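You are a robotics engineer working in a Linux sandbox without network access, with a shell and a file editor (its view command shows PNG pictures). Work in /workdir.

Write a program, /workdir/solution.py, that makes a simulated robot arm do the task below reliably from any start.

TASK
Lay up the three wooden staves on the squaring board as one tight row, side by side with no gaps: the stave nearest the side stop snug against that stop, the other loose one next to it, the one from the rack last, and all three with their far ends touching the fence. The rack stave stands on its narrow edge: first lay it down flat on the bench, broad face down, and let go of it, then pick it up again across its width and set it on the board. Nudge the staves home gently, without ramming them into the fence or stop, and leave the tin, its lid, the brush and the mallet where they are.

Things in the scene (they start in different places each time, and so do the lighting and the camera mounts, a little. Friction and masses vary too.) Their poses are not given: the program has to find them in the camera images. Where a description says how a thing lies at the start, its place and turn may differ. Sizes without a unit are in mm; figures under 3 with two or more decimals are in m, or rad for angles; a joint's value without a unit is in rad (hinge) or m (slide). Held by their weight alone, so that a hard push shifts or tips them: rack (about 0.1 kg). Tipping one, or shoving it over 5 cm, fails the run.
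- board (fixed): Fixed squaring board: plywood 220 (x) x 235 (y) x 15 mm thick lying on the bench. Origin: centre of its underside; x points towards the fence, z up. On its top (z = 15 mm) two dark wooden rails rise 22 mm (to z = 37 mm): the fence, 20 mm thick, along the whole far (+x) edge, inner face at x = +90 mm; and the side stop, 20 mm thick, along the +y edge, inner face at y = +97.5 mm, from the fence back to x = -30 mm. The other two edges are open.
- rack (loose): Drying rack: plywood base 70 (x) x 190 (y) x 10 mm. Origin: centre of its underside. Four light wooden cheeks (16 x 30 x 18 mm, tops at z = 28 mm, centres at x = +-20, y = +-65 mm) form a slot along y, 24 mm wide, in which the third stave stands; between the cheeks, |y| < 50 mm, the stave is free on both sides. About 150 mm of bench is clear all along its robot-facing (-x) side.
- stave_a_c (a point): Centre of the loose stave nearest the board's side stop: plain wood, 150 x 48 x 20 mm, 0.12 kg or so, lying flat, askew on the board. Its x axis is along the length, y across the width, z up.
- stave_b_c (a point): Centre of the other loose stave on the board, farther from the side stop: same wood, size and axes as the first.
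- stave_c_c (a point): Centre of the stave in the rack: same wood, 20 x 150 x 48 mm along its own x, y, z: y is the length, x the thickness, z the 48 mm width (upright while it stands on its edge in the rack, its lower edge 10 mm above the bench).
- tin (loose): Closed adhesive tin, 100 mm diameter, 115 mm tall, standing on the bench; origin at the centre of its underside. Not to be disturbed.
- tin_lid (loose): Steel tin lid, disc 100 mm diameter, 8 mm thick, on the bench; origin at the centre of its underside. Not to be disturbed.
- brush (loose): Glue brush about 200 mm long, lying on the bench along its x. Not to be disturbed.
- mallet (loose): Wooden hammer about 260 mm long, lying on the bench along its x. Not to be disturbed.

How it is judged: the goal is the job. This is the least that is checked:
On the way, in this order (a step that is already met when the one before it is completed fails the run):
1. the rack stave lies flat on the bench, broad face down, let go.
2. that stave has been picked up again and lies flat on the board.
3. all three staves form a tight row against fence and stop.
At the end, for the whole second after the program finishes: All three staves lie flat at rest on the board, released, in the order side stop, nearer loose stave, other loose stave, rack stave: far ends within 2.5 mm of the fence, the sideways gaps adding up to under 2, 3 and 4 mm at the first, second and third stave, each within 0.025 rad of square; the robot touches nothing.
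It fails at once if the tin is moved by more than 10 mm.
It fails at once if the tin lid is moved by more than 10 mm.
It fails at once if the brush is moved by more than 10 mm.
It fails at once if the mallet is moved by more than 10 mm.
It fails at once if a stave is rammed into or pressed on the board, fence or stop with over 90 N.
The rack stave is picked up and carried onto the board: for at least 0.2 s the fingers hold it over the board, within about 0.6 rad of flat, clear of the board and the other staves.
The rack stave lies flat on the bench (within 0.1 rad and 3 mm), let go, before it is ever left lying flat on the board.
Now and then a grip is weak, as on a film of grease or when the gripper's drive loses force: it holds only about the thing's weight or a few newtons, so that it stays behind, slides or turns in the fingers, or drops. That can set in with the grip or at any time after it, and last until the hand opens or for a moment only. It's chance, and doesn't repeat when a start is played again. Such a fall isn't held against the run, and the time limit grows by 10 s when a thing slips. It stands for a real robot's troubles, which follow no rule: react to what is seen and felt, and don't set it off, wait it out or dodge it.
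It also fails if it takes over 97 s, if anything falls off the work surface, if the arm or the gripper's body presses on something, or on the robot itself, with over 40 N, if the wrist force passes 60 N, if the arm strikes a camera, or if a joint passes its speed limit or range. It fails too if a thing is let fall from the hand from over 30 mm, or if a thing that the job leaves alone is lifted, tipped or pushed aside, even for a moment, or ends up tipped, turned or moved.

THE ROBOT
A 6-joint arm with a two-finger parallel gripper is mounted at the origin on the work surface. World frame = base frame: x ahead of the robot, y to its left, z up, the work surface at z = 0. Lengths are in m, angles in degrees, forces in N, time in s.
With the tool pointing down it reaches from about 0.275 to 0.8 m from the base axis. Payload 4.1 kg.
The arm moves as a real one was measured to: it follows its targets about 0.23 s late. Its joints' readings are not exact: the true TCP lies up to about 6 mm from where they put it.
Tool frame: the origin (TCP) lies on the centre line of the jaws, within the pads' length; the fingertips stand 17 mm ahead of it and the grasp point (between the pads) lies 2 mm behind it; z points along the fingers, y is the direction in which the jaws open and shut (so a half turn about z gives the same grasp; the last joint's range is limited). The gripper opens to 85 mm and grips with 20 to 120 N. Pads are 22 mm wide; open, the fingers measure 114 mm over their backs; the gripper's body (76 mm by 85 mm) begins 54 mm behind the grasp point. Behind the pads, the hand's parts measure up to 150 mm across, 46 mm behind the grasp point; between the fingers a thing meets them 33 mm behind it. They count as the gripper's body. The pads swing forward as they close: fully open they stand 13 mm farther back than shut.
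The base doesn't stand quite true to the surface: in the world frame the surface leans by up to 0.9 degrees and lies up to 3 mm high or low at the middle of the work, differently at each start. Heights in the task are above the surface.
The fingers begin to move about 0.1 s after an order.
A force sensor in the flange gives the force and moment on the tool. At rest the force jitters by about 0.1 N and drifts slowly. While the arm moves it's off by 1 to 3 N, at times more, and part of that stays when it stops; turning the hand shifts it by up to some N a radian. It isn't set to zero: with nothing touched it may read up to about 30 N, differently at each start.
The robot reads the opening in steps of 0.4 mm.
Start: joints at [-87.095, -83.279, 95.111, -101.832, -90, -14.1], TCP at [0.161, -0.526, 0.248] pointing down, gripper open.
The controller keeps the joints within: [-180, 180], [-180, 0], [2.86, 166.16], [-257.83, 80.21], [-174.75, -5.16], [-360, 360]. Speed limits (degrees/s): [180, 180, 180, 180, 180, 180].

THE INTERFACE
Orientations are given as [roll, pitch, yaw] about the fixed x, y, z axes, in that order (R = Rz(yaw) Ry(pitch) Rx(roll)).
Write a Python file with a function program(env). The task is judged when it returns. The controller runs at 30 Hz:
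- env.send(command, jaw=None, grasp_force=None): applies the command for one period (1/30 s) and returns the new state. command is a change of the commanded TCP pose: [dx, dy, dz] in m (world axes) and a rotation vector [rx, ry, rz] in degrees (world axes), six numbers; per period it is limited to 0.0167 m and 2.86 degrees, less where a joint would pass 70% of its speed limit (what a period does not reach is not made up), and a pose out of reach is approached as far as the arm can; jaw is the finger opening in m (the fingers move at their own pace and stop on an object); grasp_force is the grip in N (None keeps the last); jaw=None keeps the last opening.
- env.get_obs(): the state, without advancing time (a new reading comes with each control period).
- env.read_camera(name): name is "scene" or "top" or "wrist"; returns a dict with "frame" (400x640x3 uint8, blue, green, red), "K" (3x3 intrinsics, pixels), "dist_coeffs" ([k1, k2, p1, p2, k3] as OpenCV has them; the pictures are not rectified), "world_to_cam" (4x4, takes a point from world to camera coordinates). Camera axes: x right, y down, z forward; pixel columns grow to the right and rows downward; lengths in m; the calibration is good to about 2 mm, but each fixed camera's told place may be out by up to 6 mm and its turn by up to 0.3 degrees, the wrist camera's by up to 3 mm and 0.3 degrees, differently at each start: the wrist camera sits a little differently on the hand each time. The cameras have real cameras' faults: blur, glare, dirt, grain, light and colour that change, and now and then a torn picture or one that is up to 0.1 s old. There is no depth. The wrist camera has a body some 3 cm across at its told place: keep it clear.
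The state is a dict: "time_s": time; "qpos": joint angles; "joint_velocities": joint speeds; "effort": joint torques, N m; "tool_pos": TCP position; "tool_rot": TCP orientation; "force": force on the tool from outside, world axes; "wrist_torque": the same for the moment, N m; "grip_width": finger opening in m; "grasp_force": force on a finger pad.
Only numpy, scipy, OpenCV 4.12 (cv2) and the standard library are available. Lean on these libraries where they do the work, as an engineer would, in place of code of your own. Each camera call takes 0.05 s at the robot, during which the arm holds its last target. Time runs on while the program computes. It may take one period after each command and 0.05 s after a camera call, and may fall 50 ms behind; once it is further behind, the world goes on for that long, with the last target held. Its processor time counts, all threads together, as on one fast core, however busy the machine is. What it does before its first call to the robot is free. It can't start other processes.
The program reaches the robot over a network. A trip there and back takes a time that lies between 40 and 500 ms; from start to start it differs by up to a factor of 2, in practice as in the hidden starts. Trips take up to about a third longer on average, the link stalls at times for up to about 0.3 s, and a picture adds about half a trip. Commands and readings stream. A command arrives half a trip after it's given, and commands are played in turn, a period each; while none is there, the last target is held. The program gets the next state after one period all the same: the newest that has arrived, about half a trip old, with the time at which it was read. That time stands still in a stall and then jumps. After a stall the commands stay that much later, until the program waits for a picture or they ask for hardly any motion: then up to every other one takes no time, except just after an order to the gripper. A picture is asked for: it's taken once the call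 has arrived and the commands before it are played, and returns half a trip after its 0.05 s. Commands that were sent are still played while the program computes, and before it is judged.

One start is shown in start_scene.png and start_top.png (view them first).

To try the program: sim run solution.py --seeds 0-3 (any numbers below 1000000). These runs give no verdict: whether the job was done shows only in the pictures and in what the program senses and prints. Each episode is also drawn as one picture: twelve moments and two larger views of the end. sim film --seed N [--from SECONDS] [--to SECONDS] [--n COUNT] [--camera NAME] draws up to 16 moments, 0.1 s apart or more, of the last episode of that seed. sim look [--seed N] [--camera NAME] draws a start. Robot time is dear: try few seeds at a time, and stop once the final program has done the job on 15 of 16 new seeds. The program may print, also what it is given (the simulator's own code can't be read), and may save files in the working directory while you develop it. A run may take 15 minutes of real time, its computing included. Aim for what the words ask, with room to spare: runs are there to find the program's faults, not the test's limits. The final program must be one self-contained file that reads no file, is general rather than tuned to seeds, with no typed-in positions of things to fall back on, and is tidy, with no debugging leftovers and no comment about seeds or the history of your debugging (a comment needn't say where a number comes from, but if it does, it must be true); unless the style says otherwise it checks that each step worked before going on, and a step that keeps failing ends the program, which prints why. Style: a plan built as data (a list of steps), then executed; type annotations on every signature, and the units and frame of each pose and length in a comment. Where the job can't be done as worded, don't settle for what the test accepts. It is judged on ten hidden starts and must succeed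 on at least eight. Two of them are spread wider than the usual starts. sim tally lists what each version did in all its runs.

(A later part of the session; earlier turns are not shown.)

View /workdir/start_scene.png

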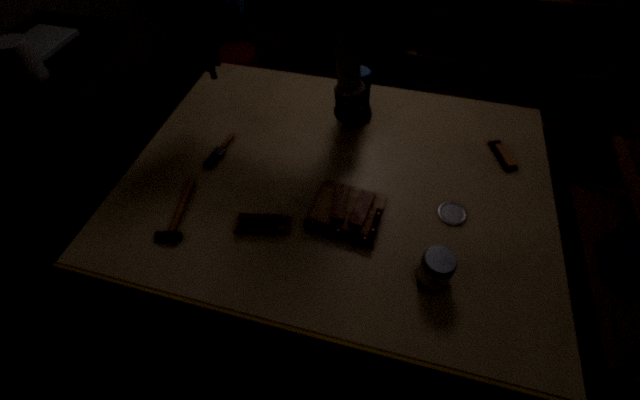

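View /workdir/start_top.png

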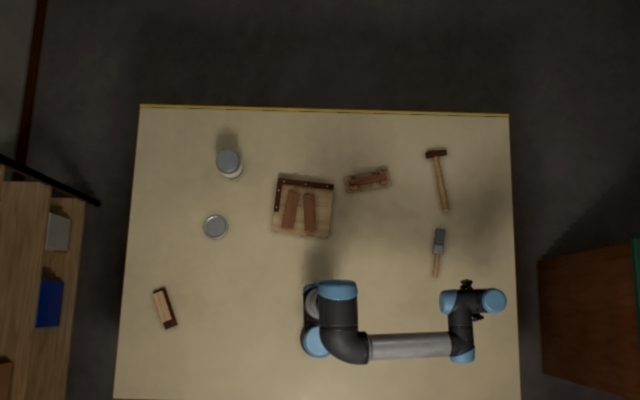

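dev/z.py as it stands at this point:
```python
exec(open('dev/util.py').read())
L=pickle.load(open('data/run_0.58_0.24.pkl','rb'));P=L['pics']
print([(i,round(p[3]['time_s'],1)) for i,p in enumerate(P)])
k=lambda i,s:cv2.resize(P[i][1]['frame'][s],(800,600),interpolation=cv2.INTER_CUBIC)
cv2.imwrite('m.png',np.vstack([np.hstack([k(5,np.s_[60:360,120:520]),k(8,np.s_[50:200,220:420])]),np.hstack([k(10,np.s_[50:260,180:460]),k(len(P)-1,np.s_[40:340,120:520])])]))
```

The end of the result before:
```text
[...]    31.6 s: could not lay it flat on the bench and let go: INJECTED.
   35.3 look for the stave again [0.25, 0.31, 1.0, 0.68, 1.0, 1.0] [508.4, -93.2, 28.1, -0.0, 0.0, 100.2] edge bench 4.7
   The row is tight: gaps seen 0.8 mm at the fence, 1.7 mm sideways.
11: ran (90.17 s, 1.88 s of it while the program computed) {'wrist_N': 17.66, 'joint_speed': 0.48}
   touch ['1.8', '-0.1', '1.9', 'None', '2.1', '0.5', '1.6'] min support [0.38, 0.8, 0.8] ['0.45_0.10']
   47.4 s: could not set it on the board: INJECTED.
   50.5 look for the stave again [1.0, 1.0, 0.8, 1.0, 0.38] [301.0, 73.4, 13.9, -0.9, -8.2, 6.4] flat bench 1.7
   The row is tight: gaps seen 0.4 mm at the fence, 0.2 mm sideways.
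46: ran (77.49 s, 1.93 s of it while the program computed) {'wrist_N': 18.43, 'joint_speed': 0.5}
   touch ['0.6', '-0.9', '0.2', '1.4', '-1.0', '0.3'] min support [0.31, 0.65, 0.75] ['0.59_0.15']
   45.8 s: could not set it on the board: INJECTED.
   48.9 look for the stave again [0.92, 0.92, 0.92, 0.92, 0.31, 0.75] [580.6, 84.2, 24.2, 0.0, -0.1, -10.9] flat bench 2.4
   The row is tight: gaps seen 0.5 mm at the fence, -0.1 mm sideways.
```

```bash
cd /workdir; grep -E "nudge the row|push the loose" log2.txt | head -3; cat > dev/z.py <<'E'
exec(open('dev/util.py').read())
L=pickle.load(open('data/run_0.58_0.24.pkl','rb'));P=L['pics'];i=len(P)-1
v=View(P[i][1],WRIST_FRINGE);F=[x for x in L['fits'] if x[0]==i];v.camera=F[0][1][0]
a=draw(v,[(x[4],x[2]) for x in (F[0],F[-1])],3)[150:950,420:1380];r=v.colour@WOOD
b=cv2.resize(P[i][1]['frame'],None,fx=3,fy=3,interpolation=cv2.INTER_CUBIC)[150:950,420:1380]
cv2.imwrite('m.png',np.hstack([a,b]))
E
python3 dev/z.py
```

View /workdir/m.png

```text
    13.8 push the loose staves to t [0.77, 0.94, 1.0] [33.   0.7] z8.0 [[-6.6, 73.5, -0.0], [-18.0, 25.1, -0.2]]
    21.4 push the loose staves to t [0.82, 1.0, 1.0] [0.3 1.4] z7.6 [[14.1, 73.6, -0.0], [14.4, 24.8, -0.5]]
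    79.3 nudge the row to the side  [0.78, 1.0, 1.0, 1.0] [0.8 1.7] z8.1 [[14.5, 73.5, -0.0], [15.3, 25.5, 0.0], [15.3, -23.6, -0.5]]
Traceback (most recent call last):
  File "/workdir/dev/z.py", line 2, in <module>
    L=pickle.load(open('data/run_0.58_0.24.pkl','rb'));P=L['pics'];i=len(P)-1
ModuleNotFoundError: No module named 'program'
```

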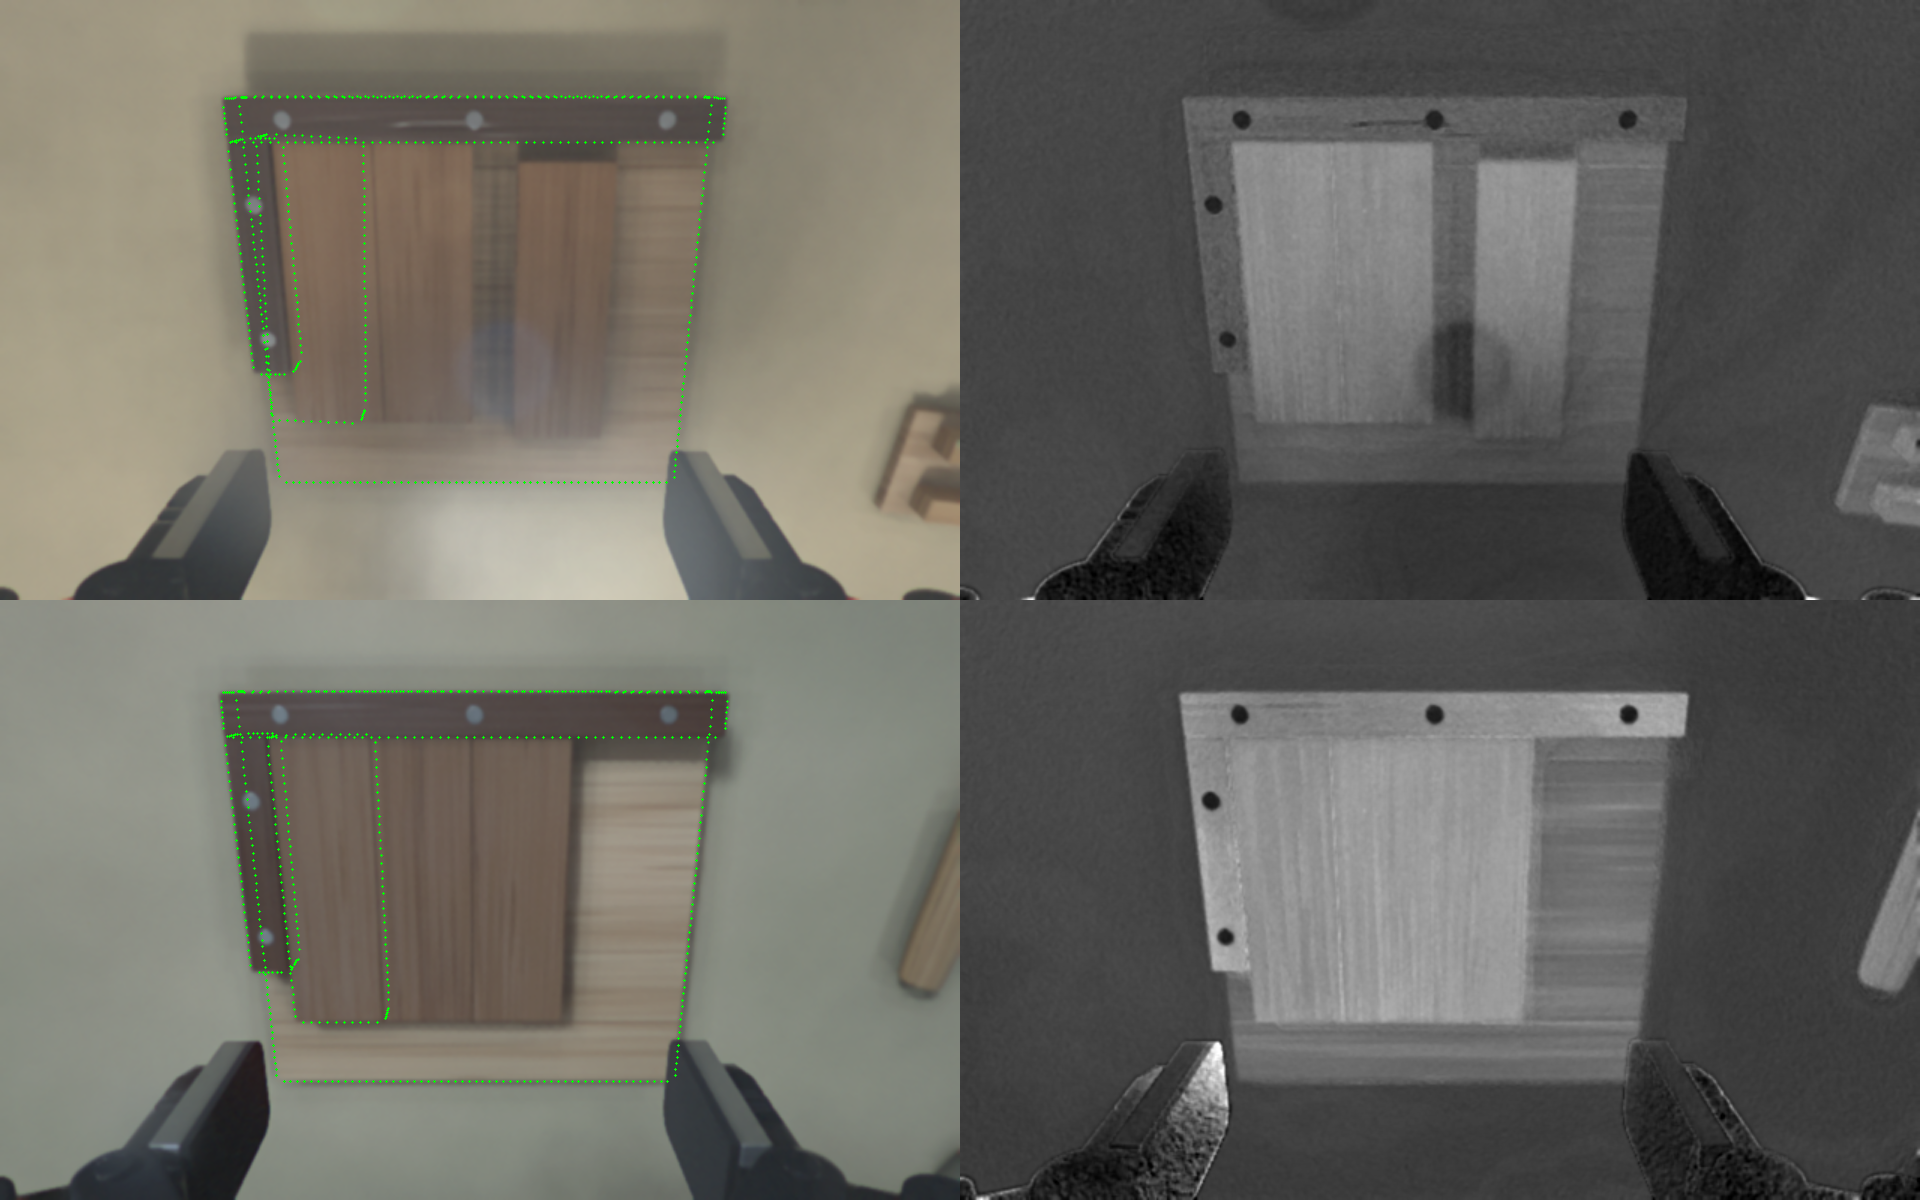

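```bash
cd /workdir; echo "sys.modules['program']=sys.modules['__main__']" >> dev/util.py; python3 dev/z.py && echo ok
```

View /workdir/m.png

```text
ok
```

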